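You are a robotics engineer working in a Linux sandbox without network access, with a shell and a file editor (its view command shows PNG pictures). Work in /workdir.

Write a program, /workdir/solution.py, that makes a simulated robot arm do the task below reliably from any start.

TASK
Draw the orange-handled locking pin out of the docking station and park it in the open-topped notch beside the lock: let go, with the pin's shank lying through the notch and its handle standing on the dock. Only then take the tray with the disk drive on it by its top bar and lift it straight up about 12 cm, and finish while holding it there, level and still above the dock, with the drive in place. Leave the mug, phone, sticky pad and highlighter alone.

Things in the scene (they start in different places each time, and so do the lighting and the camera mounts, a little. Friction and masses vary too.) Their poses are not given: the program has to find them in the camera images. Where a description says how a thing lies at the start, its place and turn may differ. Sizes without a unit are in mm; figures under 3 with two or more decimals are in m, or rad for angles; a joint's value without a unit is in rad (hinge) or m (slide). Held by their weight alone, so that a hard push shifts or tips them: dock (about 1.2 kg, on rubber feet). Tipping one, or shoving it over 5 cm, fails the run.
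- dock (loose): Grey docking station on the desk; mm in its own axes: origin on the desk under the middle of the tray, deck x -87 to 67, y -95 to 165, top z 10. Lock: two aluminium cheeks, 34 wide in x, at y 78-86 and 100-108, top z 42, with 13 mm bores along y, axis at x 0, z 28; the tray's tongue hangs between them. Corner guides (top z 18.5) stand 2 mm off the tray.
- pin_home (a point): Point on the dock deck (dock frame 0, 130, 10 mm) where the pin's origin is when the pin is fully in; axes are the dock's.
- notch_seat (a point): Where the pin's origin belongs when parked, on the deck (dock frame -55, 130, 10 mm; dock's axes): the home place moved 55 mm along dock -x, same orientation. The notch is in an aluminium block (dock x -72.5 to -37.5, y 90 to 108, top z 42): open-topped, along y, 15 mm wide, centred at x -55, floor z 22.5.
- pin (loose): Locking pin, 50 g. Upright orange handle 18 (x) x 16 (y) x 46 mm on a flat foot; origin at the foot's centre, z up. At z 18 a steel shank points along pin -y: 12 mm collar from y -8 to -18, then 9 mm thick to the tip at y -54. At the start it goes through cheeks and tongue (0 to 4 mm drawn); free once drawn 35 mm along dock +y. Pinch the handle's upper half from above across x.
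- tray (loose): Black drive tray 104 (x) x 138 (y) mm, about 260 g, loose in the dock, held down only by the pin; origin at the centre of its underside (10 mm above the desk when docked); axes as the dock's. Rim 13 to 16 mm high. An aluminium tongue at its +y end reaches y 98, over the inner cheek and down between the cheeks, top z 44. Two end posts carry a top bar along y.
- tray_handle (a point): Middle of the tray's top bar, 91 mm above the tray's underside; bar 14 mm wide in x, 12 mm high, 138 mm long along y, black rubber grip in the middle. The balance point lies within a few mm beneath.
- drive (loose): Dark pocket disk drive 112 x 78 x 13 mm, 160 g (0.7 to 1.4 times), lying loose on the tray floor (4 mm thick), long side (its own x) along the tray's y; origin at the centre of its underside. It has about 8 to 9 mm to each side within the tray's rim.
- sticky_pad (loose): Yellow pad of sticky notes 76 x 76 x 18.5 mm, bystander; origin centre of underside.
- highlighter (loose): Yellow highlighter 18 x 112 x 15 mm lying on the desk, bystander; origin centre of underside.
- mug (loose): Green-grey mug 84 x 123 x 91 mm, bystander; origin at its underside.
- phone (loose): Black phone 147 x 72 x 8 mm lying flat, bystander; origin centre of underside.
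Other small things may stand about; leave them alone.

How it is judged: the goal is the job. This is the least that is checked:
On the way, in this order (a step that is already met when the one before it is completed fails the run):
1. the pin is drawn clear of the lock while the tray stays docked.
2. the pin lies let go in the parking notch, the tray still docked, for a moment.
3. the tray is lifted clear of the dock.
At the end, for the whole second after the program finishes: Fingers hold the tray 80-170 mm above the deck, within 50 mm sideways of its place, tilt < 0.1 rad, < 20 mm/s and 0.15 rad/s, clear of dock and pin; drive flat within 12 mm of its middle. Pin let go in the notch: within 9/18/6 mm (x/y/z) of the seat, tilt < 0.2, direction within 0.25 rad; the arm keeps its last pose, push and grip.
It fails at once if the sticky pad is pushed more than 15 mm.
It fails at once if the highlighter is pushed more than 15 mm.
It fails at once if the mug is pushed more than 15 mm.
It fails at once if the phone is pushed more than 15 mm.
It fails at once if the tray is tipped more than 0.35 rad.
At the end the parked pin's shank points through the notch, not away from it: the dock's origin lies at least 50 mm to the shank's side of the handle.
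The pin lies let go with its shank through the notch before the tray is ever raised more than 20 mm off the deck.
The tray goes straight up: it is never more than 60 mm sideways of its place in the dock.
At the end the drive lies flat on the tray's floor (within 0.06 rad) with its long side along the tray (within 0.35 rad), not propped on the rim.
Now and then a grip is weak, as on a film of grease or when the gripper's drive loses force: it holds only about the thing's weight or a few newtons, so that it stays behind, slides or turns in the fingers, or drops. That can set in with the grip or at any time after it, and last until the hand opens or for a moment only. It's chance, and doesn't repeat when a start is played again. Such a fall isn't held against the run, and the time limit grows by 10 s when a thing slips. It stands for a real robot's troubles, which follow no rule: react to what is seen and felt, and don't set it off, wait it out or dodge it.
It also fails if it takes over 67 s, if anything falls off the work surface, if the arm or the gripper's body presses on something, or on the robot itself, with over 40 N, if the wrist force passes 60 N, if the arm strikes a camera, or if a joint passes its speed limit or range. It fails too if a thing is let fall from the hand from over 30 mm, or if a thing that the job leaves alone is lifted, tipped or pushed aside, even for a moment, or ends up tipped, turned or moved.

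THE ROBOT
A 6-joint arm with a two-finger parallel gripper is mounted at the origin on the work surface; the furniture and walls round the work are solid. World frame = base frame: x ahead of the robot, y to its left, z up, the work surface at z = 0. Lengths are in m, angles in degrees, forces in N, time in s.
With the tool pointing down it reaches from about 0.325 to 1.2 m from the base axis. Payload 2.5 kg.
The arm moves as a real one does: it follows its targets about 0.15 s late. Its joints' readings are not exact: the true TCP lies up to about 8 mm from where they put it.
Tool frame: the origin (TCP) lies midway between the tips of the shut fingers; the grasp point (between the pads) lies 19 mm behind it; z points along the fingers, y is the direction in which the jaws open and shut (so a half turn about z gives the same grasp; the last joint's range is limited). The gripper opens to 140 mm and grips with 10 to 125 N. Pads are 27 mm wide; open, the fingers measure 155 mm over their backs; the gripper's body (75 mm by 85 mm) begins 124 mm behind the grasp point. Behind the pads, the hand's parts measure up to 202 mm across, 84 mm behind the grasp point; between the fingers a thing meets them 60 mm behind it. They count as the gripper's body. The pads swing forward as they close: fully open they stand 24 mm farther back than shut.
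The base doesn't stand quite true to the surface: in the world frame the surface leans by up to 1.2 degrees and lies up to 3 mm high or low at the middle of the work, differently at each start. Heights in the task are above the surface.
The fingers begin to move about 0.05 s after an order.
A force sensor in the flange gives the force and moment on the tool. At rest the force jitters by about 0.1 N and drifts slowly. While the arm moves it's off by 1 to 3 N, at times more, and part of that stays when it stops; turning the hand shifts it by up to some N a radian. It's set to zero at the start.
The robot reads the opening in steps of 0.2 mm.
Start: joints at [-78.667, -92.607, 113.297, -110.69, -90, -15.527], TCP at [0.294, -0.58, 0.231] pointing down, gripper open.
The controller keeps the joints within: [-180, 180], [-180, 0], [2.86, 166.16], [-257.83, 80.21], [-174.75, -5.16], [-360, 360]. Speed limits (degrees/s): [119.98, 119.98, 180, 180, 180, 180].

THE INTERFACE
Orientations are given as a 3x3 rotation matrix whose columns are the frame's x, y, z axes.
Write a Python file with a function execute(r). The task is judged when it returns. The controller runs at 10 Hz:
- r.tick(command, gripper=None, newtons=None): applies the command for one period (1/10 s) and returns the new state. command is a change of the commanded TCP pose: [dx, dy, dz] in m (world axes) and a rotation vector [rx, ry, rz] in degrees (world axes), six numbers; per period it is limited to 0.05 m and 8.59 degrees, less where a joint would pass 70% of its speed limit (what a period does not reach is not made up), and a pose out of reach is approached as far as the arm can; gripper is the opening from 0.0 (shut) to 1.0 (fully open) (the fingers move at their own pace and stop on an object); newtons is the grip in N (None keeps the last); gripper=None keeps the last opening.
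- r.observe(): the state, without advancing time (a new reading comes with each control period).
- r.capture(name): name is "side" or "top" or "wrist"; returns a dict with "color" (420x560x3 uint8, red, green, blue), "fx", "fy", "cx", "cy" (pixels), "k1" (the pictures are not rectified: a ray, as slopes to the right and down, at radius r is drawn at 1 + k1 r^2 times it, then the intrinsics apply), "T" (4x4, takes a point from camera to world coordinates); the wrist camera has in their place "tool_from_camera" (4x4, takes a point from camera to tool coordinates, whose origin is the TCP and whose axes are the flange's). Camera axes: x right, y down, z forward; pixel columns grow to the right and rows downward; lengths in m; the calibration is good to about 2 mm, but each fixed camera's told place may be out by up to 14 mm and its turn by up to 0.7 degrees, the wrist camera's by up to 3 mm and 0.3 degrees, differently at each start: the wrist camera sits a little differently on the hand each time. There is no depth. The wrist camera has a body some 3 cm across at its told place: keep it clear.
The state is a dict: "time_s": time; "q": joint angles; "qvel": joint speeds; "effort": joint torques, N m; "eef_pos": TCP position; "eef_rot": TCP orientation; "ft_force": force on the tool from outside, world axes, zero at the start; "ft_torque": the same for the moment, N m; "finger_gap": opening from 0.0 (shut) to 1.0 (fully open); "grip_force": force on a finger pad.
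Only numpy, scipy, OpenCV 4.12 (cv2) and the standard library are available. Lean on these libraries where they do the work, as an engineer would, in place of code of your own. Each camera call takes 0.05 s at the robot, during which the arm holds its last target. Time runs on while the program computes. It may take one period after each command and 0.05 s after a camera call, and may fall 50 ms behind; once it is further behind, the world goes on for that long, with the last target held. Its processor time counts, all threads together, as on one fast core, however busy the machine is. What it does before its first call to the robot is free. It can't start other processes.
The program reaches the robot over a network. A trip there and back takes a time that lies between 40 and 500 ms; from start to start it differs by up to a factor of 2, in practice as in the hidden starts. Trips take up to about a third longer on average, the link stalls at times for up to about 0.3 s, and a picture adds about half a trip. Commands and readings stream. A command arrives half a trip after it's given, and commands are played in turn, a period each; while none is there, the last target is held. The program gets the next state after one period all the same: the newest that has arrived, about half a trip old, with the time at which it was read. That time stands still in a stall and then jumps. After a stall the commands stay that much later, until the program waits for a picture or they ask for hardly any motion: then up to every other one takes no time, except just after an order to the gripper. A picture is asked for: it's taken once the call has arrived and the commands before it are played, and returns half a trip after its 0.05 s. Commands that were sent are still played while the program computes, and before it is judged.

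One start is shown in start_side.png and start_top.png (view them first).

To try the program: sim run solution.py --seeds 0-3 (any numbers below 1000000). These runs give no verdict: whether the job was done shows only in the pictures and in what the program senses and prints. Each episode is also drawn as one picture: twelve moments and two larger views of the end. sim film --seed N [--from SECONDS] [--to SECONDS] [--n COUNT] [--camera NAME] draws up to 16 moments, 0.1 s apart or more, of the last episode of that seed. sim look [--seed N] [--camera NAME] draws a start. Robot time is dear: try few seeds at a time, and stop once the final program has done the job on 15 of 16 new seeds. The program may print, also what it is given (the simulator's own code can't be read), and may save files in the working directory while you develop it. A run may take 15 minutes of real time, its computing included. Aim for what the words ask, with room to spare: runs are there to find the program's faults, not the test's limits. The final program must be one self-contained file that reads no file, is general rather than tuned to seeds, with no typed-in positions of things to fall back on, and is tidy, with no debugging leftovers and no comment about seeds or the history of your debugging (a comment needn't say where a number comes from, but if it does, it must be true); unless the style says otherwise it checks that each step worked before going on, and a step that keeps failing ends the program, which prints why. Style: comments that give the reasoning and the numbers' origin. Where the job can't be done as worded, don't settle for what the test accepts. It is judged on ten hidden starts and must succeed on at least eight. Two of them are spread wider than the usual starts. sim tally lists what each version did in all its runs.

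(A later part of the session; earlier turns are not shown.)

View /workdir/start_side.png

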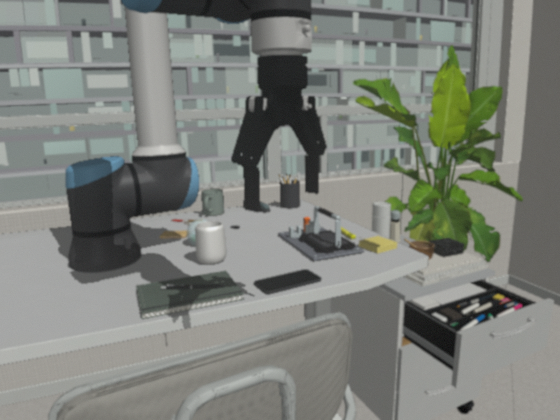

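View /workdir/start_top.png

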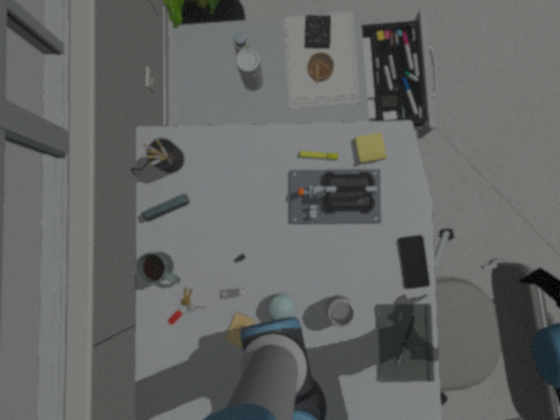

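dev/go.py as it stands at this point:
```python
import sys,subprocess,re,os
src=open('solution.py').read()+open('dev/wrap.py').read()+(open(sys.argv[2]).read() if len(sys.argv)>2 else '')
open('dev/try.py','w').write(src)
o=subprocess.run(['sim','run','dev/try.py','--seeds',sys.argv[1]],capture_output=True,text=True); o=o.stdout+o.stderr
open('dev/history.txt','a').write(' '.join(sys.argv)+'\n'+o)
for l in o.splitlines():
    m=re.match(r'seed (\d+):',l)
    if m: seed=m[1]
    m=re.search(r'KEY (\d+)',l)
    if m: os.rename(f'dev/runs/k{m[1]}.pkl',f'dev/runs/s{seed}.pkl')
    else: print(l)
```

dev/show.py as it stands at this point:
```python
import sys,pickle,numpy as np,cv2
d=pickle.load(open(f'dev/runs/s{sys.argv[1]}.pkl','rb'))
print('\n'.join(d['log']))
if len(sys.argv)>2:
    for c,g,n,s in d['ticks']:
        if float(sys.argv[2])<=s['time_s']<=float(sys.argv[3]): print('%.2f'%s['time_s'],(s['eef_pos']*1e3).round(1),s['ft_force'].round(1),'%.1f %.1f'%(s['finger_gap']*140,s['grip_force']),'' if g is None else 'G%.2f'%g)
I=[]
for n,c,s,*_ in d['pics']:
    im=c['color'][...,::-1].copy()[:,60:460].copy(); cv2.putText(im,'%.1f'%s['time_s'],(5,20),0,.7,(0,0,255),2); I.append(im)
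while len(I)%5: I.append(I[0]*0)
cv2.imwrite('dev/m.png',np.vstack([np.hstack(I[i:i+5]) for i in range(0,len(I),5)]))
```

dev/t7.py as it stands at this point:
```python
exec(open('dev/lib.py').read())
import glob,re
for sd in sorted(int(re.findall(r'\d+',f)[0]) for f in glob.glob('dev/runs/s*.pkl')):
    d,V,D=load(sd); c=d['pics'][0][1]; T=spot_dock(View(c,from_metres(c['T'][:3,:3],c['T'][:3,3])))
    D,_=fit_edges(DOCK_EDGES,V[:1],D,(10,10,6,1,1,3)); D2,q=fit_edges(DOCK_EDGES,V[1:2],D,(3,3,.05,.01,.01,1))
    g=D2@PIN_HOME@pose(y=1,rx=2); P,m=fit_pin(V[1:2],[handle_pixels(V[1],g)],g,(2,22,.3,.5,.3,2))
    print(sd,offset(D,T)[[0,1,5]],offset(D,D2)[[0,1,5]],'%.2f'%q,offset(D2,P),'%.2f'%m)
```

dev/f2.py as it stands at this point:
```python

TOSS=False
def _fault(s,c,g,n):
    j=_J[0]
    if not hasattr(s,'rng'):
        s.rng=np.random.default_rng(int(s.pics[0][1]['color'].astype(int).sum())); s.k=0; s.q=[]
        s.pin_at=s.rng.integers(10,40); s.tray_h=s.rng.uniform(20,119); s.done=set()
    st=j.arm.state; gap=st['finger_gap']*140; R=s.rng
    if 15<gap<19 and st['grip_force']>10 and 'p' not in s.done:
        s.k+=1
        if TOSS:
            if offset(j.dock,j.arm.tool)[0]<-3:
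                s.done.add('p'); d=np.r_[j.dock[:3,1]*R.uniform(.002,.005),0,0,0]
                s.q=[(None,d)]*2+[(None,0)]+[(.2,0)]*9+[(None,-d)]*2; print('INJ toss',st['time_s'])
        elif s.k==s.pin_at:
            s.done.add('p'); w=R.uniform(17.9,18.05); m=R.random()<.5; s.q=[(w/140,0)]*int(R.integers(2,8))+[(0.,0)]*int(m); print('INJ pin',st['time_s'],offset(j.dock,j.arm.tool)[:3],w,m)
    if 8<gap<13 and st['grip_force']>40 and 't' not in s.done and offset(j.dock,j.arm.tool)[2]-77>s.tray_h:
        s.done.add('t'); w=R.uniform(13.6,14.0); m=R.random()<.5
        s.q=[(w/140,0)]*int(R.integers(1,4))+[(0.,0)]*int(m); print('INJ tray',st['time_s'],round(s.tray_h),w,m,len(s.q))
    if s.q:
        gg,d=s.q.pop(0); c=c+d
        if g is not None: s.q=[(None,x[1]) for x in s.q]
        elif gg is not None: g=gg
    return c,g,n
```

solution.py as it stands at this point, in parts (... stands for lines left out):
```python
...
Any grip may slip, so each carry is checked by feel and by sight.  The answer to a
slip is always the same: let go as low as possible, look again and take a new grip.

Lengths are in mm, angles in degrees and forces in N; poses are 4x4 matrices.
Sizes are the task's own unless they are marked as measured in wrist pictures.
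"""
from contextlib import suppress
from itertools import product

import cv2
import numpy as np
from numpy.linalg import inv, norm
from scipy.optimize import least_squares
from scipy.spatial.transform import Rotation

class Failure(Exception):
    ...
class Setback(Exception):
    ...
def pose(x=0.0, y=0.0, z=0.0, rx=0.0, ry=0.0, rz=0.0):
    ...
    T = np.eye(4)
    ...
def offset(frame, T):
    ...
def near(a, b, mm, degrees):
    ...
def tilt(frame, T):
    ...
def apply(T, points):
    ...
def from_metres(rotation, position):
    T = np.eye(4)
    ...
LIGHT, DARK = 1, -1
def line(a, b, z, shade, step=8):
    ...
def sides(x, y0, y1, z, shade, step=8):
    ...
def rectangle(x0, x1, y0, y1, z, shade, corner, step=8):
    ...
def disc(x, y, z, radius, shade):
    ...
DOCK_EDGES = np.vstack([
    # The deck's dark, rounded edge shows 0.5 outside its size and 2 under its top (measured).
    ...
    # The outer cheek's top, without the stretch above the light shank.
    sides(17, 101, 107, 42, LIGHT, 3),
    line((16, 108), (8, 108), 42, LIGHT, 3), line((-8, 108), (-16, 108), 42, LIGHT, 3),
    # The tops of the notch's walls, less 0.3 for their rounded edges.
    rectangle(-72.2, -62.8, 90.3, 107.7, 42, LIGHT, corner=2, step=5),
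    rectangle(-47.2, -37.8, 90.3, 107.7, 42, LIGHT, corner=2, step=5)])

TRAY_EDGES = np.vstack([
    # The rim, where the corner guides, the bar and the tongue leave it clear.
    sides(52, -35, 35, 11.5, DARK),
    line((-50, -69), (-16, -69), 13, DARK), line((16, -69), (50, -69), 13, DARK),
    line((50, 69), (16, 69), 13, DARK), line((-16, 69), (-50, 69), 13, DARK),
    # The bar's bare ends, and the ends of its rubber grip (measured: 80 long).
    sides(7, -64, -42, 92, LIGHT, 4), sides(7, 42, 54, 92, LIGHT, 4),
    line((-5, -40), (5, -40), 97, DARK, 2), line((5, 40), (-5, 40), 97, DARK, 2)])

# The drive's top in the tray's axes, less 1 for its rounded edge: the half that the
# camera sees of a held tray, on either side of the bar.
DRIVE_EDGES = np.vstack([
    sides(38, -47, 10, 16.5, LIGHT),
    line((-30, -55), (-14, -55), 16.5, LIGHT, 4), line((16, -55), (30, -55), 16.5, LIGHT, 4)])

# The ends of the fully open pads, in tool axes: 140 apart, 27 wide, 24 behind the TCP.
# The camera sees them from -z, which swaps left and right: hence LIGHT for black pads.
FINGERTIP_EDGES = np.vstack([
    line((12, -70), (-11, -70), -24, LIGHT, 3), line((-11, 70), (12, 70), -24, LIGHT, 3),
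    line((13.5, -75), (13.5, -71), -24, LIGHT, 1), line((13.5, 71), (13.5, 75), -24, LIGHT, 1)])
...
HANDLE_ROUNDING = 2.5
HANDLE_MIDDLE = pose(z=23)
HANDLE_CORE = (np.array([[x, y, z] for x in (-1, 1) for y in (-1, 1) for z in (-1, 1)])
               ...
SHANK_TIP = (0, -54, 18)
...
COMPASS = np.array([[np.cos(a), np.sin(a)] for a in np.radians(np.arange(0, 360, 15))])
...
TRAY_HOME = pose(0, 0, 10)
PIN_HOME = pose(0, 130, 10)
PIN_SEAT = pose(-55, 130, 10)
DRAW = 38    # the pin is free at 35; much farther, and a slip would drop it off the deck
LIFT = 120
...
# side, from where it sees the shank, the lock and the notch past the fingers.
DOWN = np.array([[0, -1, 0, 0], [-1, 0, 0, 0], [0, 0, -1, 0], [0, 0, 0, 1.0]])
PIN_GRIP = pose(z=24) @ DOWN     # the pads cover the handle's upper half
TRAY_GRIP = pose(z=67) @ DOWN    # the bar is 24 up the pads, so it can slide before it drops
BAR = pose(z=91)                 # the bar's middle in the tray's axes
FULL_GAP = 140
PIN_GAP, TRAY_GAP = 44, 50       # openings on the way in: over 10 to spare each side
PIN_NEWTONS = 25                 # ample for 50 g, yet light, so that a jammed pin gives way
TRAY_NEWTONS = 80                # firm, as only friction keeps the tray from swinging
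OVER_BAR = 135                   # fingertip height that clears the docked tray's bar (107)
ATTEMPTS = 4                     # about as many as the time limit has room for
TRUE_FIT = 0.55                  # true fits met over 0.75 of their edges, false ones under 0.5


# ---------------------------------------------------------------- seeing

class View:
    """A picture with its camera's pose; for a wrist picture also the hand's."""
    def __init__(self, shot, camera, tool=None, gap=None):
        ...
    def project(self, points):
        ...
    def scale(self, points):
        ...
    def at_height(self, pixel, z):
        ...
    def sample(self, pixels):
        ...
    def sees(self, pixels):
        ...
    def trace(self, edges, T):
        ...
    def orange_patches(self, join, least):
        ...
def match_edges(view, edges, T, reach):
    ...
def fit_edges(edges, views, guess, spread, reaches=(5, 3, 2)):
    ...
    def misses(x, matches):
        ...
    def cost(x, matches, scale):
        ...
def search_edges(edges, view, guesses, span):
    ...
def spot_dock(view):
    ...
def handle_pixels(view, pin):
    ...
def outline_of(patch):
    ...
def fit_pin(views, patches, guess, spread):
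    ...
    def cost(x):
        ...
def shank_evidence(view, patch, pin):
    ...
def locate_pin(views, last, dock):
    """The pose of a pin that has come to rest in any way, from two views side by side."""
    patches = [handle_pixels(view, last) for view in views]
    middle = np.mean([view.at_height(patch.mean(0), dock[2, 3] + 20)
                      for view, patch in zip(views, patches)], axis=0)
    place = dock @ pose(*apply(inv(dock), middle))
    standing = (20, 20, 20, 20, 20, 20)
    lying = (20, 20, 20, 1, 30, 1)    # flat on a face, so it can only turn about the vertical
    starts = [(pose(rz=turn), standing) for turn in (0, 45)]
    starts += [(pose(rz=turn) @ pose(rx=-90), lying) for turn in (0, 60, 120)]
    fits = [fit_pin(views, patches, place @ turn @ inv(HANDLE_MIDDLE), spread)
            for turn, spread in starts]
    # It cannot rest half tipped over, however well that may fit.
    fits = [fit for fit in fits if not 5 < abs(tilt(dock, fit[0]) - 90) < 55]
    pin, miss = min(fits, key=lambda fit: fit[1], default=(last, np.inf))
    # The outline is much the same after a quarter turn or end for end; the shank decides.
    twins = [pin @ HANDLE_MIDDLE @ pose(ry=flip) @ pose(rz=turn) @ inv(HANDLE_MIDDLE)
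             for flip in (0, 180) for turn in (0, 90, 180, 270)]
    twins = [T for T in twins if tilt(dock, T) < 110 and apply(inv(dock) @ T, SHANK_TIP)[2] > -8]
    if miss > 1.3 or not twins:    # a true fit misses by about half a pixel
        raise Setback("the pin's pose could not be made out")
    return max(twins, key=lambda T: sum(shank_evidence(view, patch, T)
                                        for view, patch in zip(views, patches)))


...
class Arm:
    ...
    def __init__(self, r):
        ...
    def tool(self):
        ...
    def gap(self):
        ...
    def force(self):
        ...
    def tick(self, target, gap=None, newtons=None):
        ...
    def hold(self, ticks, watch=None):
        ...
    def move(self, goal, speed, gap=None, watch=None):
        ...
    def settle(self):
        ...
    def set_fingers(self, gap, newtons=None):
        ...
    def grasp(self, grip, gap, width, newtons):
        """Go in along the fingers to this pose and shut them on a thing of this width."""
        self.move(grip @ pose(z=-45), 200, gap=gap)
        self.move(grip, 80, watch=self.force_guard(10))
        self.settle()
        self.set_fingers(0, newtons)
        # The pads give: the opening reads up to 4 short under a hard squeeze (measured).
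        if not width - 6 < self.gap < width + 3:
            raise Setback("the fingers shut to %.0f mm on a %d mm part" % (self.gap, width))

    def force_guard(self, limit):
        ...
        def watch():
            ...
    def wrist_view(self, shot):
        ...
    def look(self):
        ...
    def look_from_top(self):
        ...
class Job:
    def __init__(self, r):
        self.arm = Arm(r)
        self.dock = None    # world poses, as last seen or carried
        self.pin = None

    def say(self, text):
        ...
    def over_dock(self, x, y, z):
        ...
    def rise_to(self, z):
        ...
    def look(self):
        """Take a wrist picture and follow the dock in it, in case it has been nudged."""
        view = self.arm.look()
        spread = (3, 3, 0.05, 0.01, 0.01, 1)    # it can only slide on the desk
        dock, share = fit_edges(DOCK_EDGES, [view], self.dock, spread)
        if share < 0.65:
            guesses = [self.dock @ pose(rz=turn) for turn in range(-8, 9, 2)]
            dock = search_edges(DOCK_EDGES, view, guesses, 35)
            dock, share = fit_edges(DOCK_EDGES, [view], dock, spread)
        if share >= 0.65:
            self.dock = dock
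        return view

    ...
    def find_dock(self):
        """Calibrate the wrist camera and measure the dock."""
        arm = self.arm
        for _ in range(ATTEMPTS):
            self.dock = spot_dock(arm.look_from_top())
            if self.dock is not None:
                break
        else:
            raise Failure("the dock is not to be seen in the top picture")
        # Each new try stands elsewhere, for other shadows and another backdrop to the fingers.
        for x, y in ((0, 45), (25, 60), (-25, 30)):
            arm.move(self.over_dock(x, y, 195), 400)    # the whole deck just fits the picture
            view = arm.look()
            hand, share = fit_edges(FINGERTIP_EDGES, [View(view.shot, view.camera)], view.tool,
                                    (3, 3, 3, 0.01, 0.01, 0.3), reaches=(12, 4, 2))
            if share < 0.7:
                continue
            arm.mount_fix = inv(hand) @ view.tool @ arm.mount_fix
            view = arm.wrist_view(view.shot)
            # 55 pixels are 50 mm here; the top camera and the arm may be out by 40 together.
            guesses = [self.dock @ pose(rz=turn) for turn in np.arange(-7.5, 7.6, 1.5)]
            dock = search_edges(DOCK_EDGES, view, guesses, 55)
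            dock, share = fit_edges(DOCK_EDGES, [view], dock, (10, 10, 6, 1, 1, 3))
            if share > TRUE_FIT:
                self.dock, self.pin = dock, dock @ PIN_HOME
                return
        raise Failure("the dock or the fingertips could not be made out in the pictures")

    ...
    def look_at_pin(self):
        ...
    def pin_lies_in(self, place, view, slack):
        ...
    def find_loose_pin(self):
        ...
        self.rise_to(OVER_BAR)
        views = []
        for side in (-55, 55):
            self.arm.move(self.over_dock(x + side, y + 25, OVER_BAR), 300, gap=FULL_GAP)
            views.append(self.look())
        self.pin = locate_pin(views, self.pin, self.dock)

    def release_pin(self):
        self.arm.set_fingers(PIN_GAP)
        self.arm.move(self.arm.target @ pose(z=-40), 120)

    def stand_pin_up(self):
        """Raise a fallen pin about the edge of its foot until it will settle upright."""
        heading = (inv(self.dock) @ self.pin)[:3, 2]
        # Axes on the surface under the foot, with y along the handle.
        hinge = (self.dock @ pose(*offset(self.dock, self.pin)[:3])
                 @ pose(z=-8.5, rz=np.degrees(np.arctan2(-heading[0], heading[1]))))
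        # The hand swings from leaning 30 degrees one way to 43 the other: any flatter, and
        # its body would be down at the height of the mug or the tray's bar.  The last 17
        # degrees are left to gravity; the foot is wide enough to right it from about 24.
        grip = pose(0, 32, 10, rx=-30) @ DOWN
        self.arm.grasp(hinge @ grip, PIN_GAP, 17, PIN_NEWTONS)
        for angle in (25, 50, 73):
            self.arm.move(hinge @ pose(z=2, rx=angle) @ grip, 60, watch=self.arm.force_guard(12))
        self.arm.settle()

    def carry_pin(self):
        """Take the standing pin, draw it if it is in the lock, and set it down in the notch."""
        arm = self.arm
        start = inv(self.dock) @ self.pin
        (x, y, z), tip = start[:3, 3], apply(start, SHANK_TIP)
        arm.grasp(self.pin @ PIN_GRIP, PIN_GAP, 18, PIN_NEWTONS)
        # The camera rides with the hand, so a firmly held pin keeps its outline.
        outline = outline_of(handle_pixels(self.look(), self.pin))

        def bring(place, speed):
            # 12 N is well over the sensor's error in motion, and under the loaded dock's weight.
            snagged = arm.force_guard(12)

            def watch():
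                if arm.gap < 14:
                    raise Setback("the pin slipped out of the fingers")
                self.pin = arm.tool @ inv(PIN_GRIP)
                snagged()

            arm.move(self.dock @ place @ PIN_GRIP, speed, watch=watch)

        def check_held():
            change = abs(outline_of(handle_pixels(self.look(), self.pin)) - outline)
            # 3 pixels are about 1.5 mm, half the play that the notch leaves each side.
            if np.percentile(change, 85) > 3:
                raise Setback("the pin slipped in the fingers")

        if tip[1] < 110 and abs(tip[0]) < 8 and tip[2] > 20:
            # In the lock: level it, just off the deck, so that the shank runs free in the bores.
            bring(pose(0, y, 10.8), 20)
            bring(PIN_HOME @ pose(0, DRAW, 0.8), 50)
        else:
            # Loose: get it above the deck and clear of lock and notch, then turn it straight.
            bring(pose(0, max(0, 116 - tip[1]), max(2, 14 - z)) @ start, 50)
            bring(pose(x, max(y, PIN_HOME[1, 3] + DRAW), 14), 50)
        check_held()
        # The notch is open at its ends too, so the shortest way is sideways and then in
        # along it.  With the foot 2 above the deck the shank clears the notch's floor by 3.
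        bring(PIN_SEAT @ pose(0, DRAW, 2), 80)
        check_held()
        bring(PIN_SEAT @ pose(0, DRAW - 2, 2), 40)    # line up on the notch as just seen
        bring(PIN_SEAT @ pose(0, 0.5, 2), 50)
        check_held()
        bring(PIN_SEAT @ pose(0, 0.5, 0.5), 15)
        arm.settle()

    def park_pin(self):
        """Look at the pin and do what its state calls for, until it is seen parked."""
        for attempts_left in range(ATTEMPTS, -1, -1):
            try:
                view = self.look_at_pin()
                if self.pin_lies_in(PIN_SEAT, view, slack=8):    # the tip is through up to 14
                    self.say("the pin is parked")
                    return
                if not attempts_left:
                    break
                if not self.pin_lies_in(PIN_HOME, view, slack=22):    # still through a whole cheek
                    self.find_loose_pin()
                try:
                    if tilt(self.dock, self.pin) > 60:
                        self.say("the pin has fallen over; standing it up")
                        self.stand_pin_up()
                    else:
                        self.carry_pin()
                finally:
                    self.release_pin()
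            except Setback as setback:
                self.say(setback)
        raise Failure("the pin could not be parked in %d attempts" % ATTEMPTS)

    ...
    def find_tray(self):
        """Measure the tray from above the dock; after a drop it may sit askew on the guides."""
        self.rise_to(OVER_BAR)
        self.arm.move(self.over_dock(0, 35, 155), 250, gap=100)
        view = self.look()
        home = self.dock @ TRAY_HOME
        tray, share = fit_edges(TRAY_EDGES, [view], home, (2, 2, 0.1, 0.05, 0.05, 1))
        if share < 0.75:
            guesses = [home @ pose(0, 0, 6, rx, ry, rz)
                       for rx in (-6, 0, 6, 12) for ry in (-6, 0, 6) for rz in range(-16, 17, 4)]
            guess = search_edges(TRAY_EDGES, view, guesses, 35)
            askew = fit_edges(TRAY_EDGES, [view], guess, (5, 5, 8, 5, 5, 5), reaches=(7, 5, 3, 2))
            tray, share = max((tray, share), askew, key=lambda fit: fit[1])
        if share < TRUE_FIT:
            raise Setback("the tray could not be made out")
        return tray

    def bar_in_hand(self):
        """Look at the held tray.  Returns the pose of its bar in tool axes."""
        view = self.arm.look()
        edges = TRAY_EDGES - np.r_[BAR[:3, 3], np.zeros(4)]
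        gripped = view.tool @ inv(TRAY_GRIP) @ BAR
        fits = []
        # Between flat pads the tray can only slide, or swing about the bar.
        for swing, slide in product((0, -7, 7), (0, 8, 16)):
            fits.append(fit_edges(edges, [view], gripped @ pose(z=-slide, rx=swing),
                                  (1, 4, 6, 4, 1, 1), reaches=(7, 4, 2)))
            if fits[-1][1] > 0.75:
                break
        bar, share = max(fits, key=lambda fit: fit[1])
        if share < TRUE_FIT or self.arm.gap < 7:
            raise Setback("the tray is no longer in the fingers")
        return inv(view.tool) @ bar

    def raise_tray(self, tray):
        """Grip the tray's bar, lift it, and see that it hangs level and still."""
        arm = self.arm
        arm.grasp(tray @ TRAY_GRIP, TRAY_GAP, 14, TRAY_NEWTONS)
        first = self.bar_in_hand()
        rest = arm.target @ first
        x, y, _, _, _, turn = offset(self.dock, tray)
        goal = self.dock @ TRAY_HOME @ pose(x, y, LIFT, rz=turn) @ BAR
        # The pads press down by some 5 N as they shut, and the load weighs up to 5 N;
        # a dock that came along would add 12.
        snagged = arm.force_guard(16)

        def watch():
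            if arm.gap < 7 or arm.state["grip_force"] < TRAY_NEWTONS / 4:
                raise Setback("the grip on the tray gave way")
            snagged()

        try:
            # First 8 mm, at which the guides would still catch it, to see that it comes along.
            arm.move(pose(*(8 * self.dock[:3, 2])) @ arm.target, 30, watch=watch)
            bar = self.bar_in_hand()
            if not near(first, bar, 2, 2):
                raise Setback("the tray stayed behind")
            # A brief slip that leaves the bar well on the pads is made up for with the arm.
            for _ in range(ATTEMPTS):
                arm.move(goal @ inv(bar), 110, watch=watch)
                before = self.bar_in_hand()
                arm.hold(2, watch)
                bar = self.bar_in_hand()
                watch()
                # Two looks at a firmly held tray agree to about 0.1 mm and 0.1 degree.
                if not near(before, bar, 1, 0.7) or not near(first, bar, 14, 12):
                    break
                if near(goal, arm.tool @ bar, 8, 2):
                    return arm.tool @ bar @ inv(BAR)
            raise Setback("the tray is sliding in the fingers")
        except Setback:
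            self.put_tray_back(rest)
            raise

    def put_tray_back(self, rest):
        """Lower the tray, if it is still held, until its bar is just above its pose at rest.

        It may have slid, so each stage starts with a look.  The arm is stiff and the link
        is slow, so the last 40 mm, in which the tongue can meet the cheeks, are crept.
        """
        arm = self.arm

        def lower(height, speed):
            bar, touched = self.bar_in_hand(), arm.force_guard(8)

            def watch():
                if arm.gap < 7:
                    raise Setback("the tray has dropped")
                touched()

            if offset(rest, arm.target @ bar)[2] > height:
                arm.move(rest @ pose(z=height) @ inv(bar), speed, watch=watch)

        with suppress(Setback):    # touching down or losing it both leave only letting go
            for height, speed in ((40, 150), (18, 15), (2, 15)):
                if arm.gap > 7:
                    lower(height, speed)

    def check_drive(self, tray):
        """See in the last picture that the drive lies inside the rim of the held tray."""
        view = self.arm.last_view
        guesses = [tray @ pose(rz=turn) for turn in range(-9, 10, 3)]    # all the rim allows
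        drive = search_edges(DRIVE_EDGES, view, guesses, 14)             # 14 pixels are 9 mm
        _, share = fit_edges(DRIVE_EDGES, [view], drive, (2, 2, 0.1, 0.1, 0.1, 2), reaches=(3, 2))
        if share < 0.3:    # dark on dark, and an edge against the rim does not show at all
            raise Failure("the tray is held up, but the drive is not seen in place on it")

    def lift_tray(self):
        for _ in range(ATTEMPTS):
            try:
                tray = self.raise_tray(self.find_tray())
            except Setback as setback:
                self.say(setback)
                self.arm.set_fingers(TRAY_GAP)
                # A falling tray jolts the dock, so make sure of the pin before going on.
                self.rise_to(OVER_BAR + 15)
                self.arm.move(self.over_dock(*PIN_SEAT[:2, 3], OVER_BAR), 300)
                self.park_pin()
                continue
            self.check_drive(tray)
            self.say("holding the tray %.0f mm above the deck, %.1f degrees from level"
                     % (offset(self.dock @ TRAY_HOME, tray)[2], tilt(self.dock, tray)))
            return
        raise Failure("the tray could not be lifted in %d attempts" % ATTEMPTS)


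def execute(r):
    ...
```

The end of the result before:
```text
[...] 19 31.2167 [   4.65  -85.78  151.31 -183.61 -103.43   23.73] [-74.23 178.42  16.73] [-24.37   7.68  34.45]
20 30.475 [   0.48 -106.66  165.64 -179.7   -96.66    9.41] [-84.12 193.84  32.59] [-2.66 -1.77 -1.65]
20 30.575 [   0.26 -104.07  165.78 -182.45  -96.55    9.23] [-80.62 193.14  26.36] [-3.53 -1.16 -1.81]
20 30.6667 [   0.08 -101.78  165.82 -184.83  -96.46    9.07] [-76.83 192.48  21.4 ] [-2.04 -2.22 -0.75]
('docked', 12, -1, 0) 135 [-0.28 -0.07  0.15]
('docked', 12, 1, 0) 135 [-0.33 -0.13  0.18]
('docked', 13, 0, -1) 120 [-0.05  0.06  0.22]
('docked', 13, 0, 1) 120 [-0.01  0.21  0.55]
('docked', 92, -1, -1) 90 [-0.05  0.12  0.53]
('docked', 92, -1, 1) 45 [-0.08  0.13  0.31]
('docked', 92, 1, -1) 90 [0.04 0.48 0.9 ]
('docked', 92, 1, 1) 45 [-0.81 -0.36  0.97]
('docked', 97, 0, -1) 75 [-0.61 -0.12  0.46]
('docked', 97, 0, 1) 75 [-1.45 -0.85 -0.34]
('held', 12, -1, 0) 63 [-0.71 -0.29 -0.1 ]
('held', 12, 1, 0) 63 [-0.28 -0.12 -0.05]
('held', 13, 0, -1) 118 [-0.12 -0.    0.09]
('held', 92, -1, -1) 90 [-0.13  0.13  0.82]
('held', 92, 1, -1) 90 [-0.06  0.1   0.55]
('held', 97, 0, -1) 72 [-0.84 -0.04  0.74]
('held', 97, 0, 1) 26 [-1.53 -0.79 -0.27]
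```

```bash
cd /workdir; python3 - <<'E'
s=open('solution.py').read()
def between(a,b,new):
    global s
    i=s.index(a); j=s.index(b,i); s=s[:i]+new+s[j:]
def rep(a,b):
    global s
    assert a in s,a
    s=s.replace(a,b)
between('TRAY_EDGES =','\n# The drive','''TRAY_EDGES = np.vstack([
    # The rim, where the corner guides, the bar and the tongue leave it clear.
    sides(52, -35, 35, 11, DARK, 5),
    line((-50, -69), (-16, -69), 13, DARK, 4), line((16, -69), (50, -69), 13, DARK, 4),
    line((50, 69), (16, 69), 13, DARK), line((-16, 69), (-50, 69), 13, DARK),
    # The bar's bare ends, and the ends of its rubber grip (measured).
    sides(7, -64, -42, 92, LIGHT), sides(7, 42, 54, 92, LIGHT, 4),
    line((-4, -40), (4, -40), 97, DARK, 1.5), line((4, 39.3), (-4, 39.3), 97, DARK, 1.5)])
''')
between('    def stand_pin_up','    def carry_pin','')
between('''                try:
                    if tilt(self.dock, self.pin) > 60''','                finally','''                try:
                    self.carry_pin()
''')
between('    # The outline is much the same','\n\n# -----','''    if miss > 1.3:    # a true fit misses by about half a pixel
        raise Setback("the pin's pose could not be made out")
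    if tilt(dock, pin) > 35:
        # Righting it takes a hand leant so far over that the wrist can strike the arm.
        raise Failure("the pin has fallen over and cannot safely be stood up")
    # The outline is much the same after each quarter turn; the shank decides.
    return max((pin @ pose(rz=turn) for turn in (0, 90, 180, 270)),
               key=lambda T: sum(shank_evidence(v, p, T) for v, p in zip(views, patches)))
''')
rep('"""The pose of a pin that has come to rest in any way, from two views side by side."""','"""The pose of a pin that stands or leans anywhere, from two views side by side."""')
rep('''    def release_pin(self):
        self.arm.set_fingers(PIN_GAP)
''','''    def release_pin(self):
        # Barely open at first, so that the pin settles between the pads and cannot fall sideways.
        if 14 < self.arm.gap < 20:
            self.arm.set_fingers(20)
            self.arm.hold(2)
        self.arm.set_fingers(PIN_GAP)
''')
between('        def check_held','        if tip[1] < 110','''        def check_held():
            view = self.look()
            patch = handle_pixels(view, self.pin)
            # 3 pixels are about 1.5 mm, half the play that the notch leaves each side.
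            if np.percentile(abs(outline_of(patch) - outline), 85) > 3:
                self.edge_pin_inwards(view, patch)
                raise Setback("the pin slipped in the fingers")

        if arm.state["grip_force"] < PIN_NEWTONS / 4:
            raise Setback("the grip on the pin is weak")
''')
rep('''    def carry_pin(self):''','''    def edge_pin_inwards(self, view, patch):
        """Before a slipped pin is let go, bring it as far from the deck's edge as its tip allows."""
        arm = self.arm
        # Between flat pads it can only have slid, or swung nose down with its foot outwards.
        pin, miss = fit_pin([view], [patch], self.pin, (0.3, 5, 0.5, 10, 0.3, 0.3))
        room = apply(inv(self.dock) @ pin, SHANK_TIP)[1] - 111    # lock and notch end at 108
        if miss < 1.5 and room > 0:
            arm.move(pose(*(-min(room, 12) * self.dock[:3, 1])) @ arm.target, 25,
                     watch=arm.force_guard(8))
            arm.settle()

    def carry_pin(self):''')
rep('''        self.move(grip, 80, watch=self.force_guard(10))
        self.settle()''','''        blocked = self.force_guard(10)
        self.move(grip, 70, watch=blocked)
        self.hold(2, blocked)    # the arm is still catching up
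        self.settle()''')
between('        fits = []\n','        if share < TRUE_FIT or self.arm.gap','''        # Between flat pads the tray can only slide, or swing about the bar.
        fits = []
        for swing in (0, -6, 6, -12, 12):
            fits.append(fit_edges(edges, [view], gripped @ pose(rx=swing),
                                  (0.5, 4, 8, 4, 0.3, 0.5), reaches=(8, 4, 2)))
            if fits[-1][1] > 0.85:
                break
        bar, share = max(fits, key=lambda fit: fit[1])
''')
rep("from itertools import product\n","")
between('        def lower(height','    def check_drive','''        def lower(bar, height, speed):
            touched = arm.force_guard(8)

            def watch():
                if arm.gap < 7:
                    raise Setback("the tray has dropped")
                touched()

            arm.move(rest @ pose(z=height) @ inv(bar), speed, watch=watch)
            arm.hold(2, watch)

        with suppress(Setback):    # touching down and losing it both leave only letting go
            bar = self.bar_in_hand()
            for height, speed in ((40, 150), (18, 18), (2, 18)):
                if offset(rest, arm.target @ bar)[2] > height + 1:
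                    lower(bar, height, speed)
                    bar = self.bar_in_hand()

''')
between('                self.arm.set_fingers(TRAY_GAP)','                continue\n            self.check_drive','''                dropped = self.arm.gap < 7
                self.arm.set_fingers(TRAY_GAP)
                if dropped:    # that jolts the dock, so make sure of the pin before going on
                    self.rise_to(OVER_BAR + 15)
                    self.arm.move(self.over_dock(*PIN_SEAT[:2, 3], OVER_BAR), 300)
                    self.park_pin()
''')
rep("ATTEMPTS = 4 ","ATTEMPTS = 5 ")
open('solution.py','w').write(s)
E
cat > dev/t8.py <<'E'
exec(open('dev/lib.py').read())
import glob,re
E=TRAY_EDGES-np.r_[BAR[:3,3],np.zeros(4)]
for sd in sorted(int(re.findall(r'\d+',f)[0]) for f in glob.glob('dev/runs/s*.pkl')):
    d,V,D=load(sd); Q=[];bad=[]
    for v in V:
        if 8<v.s['finger_gap']*140<13:
            g=v.tool@inv(TRAY_GRIP)@BAR
            F=[fit_edges(E,[v],g@pose(rx=a),(.5,4,8,4,.3,.5),(8,4,2)) for a in (0,-6,6,-12,12)]
            b=max(F,key=lambda f:f[1]); Q.append([F[0][1],max([f[1] for f in F if not near(f[0],F[0][0],1.5,1.5)]+[0]),*offset(g,F[0][0])[[2,3]]])
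    dk=[fit_edges(TRAY_EDGES,[v],D@TRAY_HOME,(2,2,.1,.05,.05,1))[1] for v in V if .7<v.s['finger_gap']<.73]
    P=[]
    for v in V:
        if 15<v.s['finger_gap']*140<19 and offset(D,v.tool)[2]<50:
            g=v.tool@inv(PIN_GRIP); p,m=fit_pin([v],[handle_pixels(v,g)],g,(.3,5,.5,10,.3,.3)); P.append([*offset(g,p)[[1,3]],m])
    if Q: Q=np.array(Q); print(sd,'held min',Q.min(0),'max',Q.max(0),'docked',np.array(dk),'pin',np.array(P[1]) if len(P)>1 else '')
E
python3 dev/t8.py
```

```text
0 held min [ 1.    0.79 -1.84 -0.11] max [ 1.    0.93 -1.78 -0.11] docked [0.91] pin [0.77 2.26 0.47]
1 held min [ 0.98  0.93 -1.94 -0.35] max [ 1.    0.95 -1.6  -0.29] docked [0.92] pin [-0.13 -0.28  0.55]
2 held min [ 0.98  0.88 -2.41 -0.29] max [ 0.98  0.93 -2.35 -0.26] docked [0.92] pin [-0.74 -0.99  0.35]
3 held min [ 0.95  0.83 -1.13 -0.85] max [ 0.98  0.93 -1.05 -0.85] docked [0.85] pin [-0.32 -0.62  0.34]
4 held min [ 1.    0.9  -1.33 -0.78] max [ 1.    0.95 -1.27 -0.72] docked [0.88] pin [0.15 0.14 0.2 ]
5 held min [ 0.91  0.88 -0.93 -0.67] max [ 0.95  0.9  -0.89 -0.66] docked [0.88] pin [-0.64 -0.82  0.49]
6 held min [ 0.93  0.86 -9.83 -0.14] max [ 0.95  0.9  -2.42 -0.1 ] docked [0.91 0.88] pin [-0.12 -0.17  0.43]
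7 held min [ 0.93  0.75 -2.15 -0.2 ] max [ 0.95  0.83 -2.07 -0.17] docked [0.91] pin [-0.54 -0.2   0.57]
8 held min [ 1.    0.88 -0.74 -0.04] max [ 1.    0.93 -0.55  1.22] docked [0.97 0.5 ] pin [1.12 2.73 0.47]
11 held min [ 0.95  0.86 -1.2  -0.01] max [ 0.95  0.86 -1.2  -0.01] docked [0.91] pin [-0.03 -0.25  0.39]
12 held min [ 0.98  0.91 -1.64 -0.77] max [ 1.    0.95 -1.1   0.05] docked [0.92 0.31] pin [-0.21 -1.16  0.37]
13 held min [ 0.95  0.83 -1.25 -1.27] max [ 1.    0.9  -1.23 -0.23] docked [0.95 0.39] pin [-11.03   2.03   0.22]
14 held min [ 1.    0.9  -0.84 -0.35] max [ 1.    0.93 -0.48 -0.19] docked [0.96 0.89 0.96] pin [-4.2   1.58  0.16]
15 held min [ 0.8   0.74 -1.2  -0.62] max [ 0.95  0.95 -0.   -0.14] docked [0.92 0.86 0.8  0.82] pin [-0.04  0.66  0.68]
16 held min [ 0.88  0.67 -2.31 -0.81] max [ 0.95  0.88 -0.4  -0.26] docked [0.89 0.36] pin [0.45 0.91 0.56]
17 held min [ 0.91  0.85 -0.84 -0.28] max [ 0.95  0.88 -0.73 -0.21] docked [0.95 0.95] pin [0.42 0.57 0.36]
18 held min [  0.98   0.8  -12.52  -0.98] max [ 1.    0.95 -0.46 -0.35] docked [0.97 0.95 0.93 0.93] pin [0.17 0.27 0.26]
```

```bash
cd /workdir; python3 - <<'E'
s=open('solution.py').read()
i=s.index("        fits = []\n        for swing"); j=s.index("        if share < TRUE_FIT or self.arm.gap")
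s=s[:i]+'''        guesses = [gripped @ pose(z=-slide, rx=swing)
                   for slide in (1, 7, 13, 19) for swing in range(-12, 13, 2)]
        guess = search_edges(edges, view, guesses, 2)
        bar, share = fit_edges(edges, [view], guess, (1, 3, 6, 3, 0.3, 0.5), reaches=(4, 3, 2))
'''+s[j:]
open('solution.py','w').write(s)
t=open('dev/t8.py').read()
i=t.index("            F=["); j=t.index("    dk=")
t=t[:i]+'''            G=search_edges(E,v,[g@pose(z=-a,rx=b) for a in (1,7,13,19) for b in range(-12,13,2)],2); T,q=fit_edges(E,[v],G,(1,3,6,3,.3,.5),(4,3,2)); Q.append([q,*offset(g,T)[:4]]); bad.append(T)
    if len(bad)>2: print('   last two',offset(inv(V[-2].tool)@bad[-2],inv(V[-1].tool)@bad[-1]))
'''+t[j:]
open('dev/t8.py','w').write(t)
E
time python3 dev/t8.py | cut -c1-100
```

```text
   last two [ 0.01 -0.   -0.   -0.    0.   -0.  ]
0 held min [ 1.    0.05 -0.25 -1.88 -0.12] max [ 1.    0.07 -0.24 -1.83 -0.11] docked [0.91] pin [0.
   last two [ 0.01  0.02 -0.2  -0.01  0.   -0.  ]
1 held min [ 0.98 -0.24  0.19 -1.95 -0.35] max [ 1.   -0.22  0.2  -1.75 -0.31] docked [0.92] pin [-0
   last two [-0.    0.01 -0.02 -0.01  0.    0.01]
2 held min [ 0.98  0.16  0.13 -2.47 -0.28] max [ 1.    0.21  0.17 -2.35 -0.27] docked [0.92] pin [-0
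   last two [ 0.04  0.01 -0.02 -0.    0.02 -0.  ]
3 held min [ 0.95  0.15  0.64 -1.14 -0.86] max [ 0.98  0.22  0.67 -1.07 -0.85] docked [0.85] pin [-0
   last two [ 0.  0. -0. -0.  0.  0.]
4 held min [ 1.    0.07  0.57 -1.33 -0.78] max [ 1.    0.19  0.6  -1.27 -0.72] docked [0.88] pin [0.
   last two [ 0.01  0.01 -0.   -0.    0.01 -0.  ]
5 held min [ 0.91  0.24  0.65 -0.92 -0.69] max [ 0.91  0.29  0.66 -0.91 -0.68] docked [0.88] pin [-0
   last two [ 0.   -0.    0.01  0.    0.    0.01]
6 held min [ 0.91  0.03 -0.35 -9.88 -0.14] max [ 0.95  0.41 -0.03 -2.33 -0.09] docked [0.91 0.88] pi
   last two [ 0.    0.   -0.02 -0.01  0.    0.01]
7 held min [ 0.91 -0.17 -0.16 -2.13 -0.21] max [ 0.95  0.36 -0.15 -2.11 -0.17] docked [0.91] pin [-0
   last two [ 0.    0.01 -0.06 -0.    0.    0.  ]
8 held min [ 0.98 -0.15 -0.3  -0.78 -0.04] max [ 1.    0.09  0.76 -0.54  1.22] docked [0.97 0.5 ] pi
11 held min [ 0.95 -0.12 -0.3  -1.19 -0.  ] max [ 0.95 -0.12 -0.3  -1.19 -0.  ] docked [0.91] pin [-
   last two [ 0.02  0.01 -0.03  0.02  0.02 -0.02]
12 held min [ 0.98 -0.15 -0.22 -1.64 -0.78] max [ 1.   -0.09  0.18 -1.1   0.05] docked [0.92 0.31] p
   last two [-0.02  0.   -0.   -0.01 -0.01  0.01]
13 held min [ 0.93  0.07  0.42 -1.25 -1.28] max [ 1.    0.3   1.44 -1.24 -0.23] docked [0.95 0.39] p
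   last two [ 0.   -0.    0.02  0.    0.    0.  ]
14 held min [ 1.   -0.29  0.06 -0.85 -0.36] max [ 1.   -0.07  0.12 -0.49 -0.19] docked [0.96 0.89 0.
   last two [  54.47 -136.67  -15.44   -3.76    0.15   -0.66]
15 held min [ 0.76 -0.48 -0.62 -2.28 -4.3 ] max [ 0.95  0.    0.18  0.01 -0.14] docked [0.92 0.86 0.
   last two [ 0.05  0.32 -1.05 -0.14  0.03  0.02]
16 held min [ 0.84 -0.52 -2.   -4.83 -9.2 ] max [ 0.95  0.62  0.19 -0.4  -0.26] docked [0.89 0.36] p
   last two [ 0.04  0.01 -0.02 -0.01  0.02  0.  ]
17 held min [ 0.91 -0.18  0.13 -0.92 -0.28] max [ 0.95  0.13  0.22 -0.73 -0.21] docked [0.95 0.95] p
   last two [ 0.   -0.    0.02  0.    0.    0.  ]
18 held min [  0.98  -0.01   0.15 -12.55  -0.98] max [ 1.    0.23  0.4  -0.47 -0.36] docked [0.97 0.

real	0m3.897s
user	0m4.316s
sys	0m0.509s
```

```bash
cd /workdir; python3 - <<'E'
s=open('solution.py').read()
def between(a,b,new):
    global s
    i=s.index(a); j=s.index(b,i); s=s[:i]+new+s[j:]
def rep(a,b):
    global s
    assert a in s,a
    s=s.replace(a,b)
between("        guess = search_edges(edges, view, guesses, 2)","    def raise_tray",'''        (bar, share), other = (
            fit_edges(edges, [view], guess, (1, 3, 6, 3, 0.3, 0.5), reaches=(4, 3, 2))
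            for guess in (view.tool @ self.bar, search_edges(edges, view, guesses, 2)))
        # The guides below can mimic a swung rim, so a new pose has to fit clearly better.
        if other[1] > share + 0.04:
            bar, share = other
        if share < TRUE_FIT or self.arm.gap < EMPTY_GAP:
            raise Setback("the tray is no longer in the fingers")
        self.bar = inv(view.tool) @ bar
        return self.bar

''')
rep("        first = self.bar_in_hand()","        self.bar = inv(TRAY_GRIP) @ BAR\n        first = self.bar_in_hand()")
rep("        self.pin = None\n","        self.pin = None\n        self.bar = None     # the held tray's bar in tool axes, as last seen\n")
s=s.replace("gap < 7","gap < EMPTY_GAP")
rep("PIN_NEWTONS = 25 ","EMPTY_GAP = 7                    # half the bar's width: fingers shut further hold nothing\nPIN_NEWTONS = 25 ")
rep("near(first, bar, 2, 2)","near(first, bar, 3, 2.5)")
rep("agree to about 0.1 mm and 0.1 degree.","agree within 1 mm and 0.2 degree (measured).")
rep("near(before, bar, 1, 0.7)","near(before, bar, 1.8, 1)")
between("TRUE_FIT = 0.55","\n","TRUE_FIT = 0.6                   # share of its edges a fit must meet; good ones meet about 0.9")
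rep("if share < 0.65:","if share < 0.75:"); rep("if share >= 0.65:","if share > TRUE_FIT:")
rep('''            dock = search_edges(DOCK_EDGES, view, guesses, 35)
            dock, share = fit_edges(DOCK_EDGES, [view], dock, spread)''','''            guess = search_edges(DOCK_EDGES, view, guesses, 35)
            moved = fit_edges(DOCK_EDGES, [view], guess, spread)
            dock, share = max((dock, share), moved, key=lambda fit: fit[1])''')
open('solution.py','w').write(s)
f=open('dev/f2.py').read()
f=f.replace("R.uniform(17.9,18.05)","R.uniform(18.0,18.12)").replace("s.rng.integers(10,40)","s.rng.integers(17,38)").replace("R.uniform(13.6,14.0)","R.uniform(13.85,14.1)").replace("int(R.integers(1,4))+[(0.,0)]*int(m)","int(R.integers(1,3) if m else 6)+[(0.,0)]")
open('dev/f2.py','w').write(f)
E
python3 dev/go.py 21-25 dev/f2.py; for i in 21 22 23 24 25; do echo == $i; python3 dev/show.py $i | grep -E 'LOC|outline'; done
```

```text
seed 21: ran (46.28 s, 0.24 s of it while the program computed)
  peaks (forces smoothed over 0.04 s; joint_speed as a share of its limit): {'wrist_N': 16.47, 'joint_speed': 0.39}
  printed:
    INJ pin 9.8 [-25.21 167.82  35.25] 18.01108456742593 False
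     13.9 s: the pin slipped in the fingers
     25.7 s: the pin is parked
     30.9 s: the tray stayed behind
    INJ tray 37.1417 104 13.965593401200165 False 7
     38.0 s: the tray is no longer in the fingers
     44.9 s: holding the tray 119 mm above the deck, 0.0 degrees from level
seed 22: ran (39.87 s, 0.19 s of it while the program computed)
  peaks (forces smoothed over 0.04 s; joint_speed as a share of its limit): {'wrist_N': 18.31, 'joint_speed': 0.35}
  printed:
    INJ pin 10.6 [-54.94 167.95  36.  ] 18.058475588649113 True
     14.7 s: the pin is parked
    INJ tray 20.5 56 14.02492996572796 True 2
     26.0 s: the grip on the tray gave way
     31.3 s: the grip on the tray gave way
     38.5 s: holding the tray 120 mm above the deck, 0.0 degrees from level
seed 23: ran (31.78 s, 0.21 s of it while the program computed)
  peaks (forces smoothed over 0.04 s; joint_speed as a share of its limit): {'wrist_N': 7.15, 'joint_speed': 0.39}
  printed:
     14.5 s: the pin is parked
    INJ tray 20.1917 42 13.900191080199598 False 7
     21.0 s: the grip on the tray gave way
     23.2 s: the pin is parked
     30.4 s: holding the tray 120 mm above the deck, 0.1 degrees from level
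seed 24: ran (31.4 s, 0.17 s of it while the program computed)
  peaks (forces smoothed over 0.04 s; joint_speed as a share of its limit): {'wrist_N': 8.27, 'joint_speed': 0.33}
  printed:
    INJ pin 8.3667 [ -2.7  167.98  34.79] 18.034597383578923 True
     13.6 s: the pin is parked
    INJ tray 19.7667 103 14.037516511422886 True 3
     20.4 s: the grip on the tray gave way
     22.7 s: the pin is parked
     30.0 s: holding the tray 119 mm above the deck, 0.2 degrees from level
seed 25: ran (41.95 s, 0.07 s of it while the program computed)
  peaks (forces smoothed over 0.04 s; joint_speed as a share of its limit): {'wrist_N': 8.03, 'joint_speed': 0.36}
  printed:
    INJ pin 8.6667 [-25.31 167.87  35.34] 18.034262362116905 False
     12.8 s: the pin slipped in the fingers
     24.4 s: the pin is parked
    INJ tray 30.175 40 13.980914800766927 False 7
     31.0 s: the grip on the tray gave way
     33.2 s: the pin is parked
     40.6 s: holding the tray 119 mm above the deck, 0.1 degrees from level
seed 21 drawn, picture: /workdir/pics/film_32_21.png
seed 22 drawn, picture: /workdir/pics/film_32_22.png
seed 23 drawn, picture: /workdir/pics/film_32_23.png
seed 24 drawn, picture: /workdir/pics/film_32_24.png
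seed 25 drawn, picture: /workdir/pics/film_32_25.png
5 run
== 21
7.4 outline change 30.7 33.0
9.1 outline change 0.5 1.0
10.7 outline change 1.2 1.7
12.4 outline change 49.0 56.0
12.4 outline change 0.0 0.0
LOCATED [-55.01 166.73  13.26  15.84  -0.21  -0.83]
19.8 outline change 88.8 99.4
21.0 outline change 0.5 1.0
21.6 outline change 0.0 0.0
23.3 outline change 0.0 0.4
== 22
7.2 outline change 30.1 33.5
8.9 outline change 0.4 0.8
10.4 outline change 0.7 1.0
12.1 outline change 2.0 2.2
== 23
6.9 outline change 32.1 35.0
8.9 outline change 0.5 0.7
10.4 outline change 0.0 0.0
12.1 outline change 0.0 1.0
== 24
6.3 outline change 27.9 30.6
8.1 outline change 0.5 0.9
9.6 outline change 1.0 2.0
11.3 outline change 0.7 1.0
== 25
6.2 outline change 32.1 35.7
8.0 outline change 0.0 1.0
9.6 outline change 1.7 2.0
11.3 outline change 50.0 57.0
11.3 outline change 0.0 0.0
LOCATED [-54.53 166.87  12.85  15.98  -0.54  -0.24]
18.6 outline change 88.8 99.7
19.8 outline change 0.0 0.7
20.4 outline change 0.0 0.7
22.1 outline change 0.5 1.0
```

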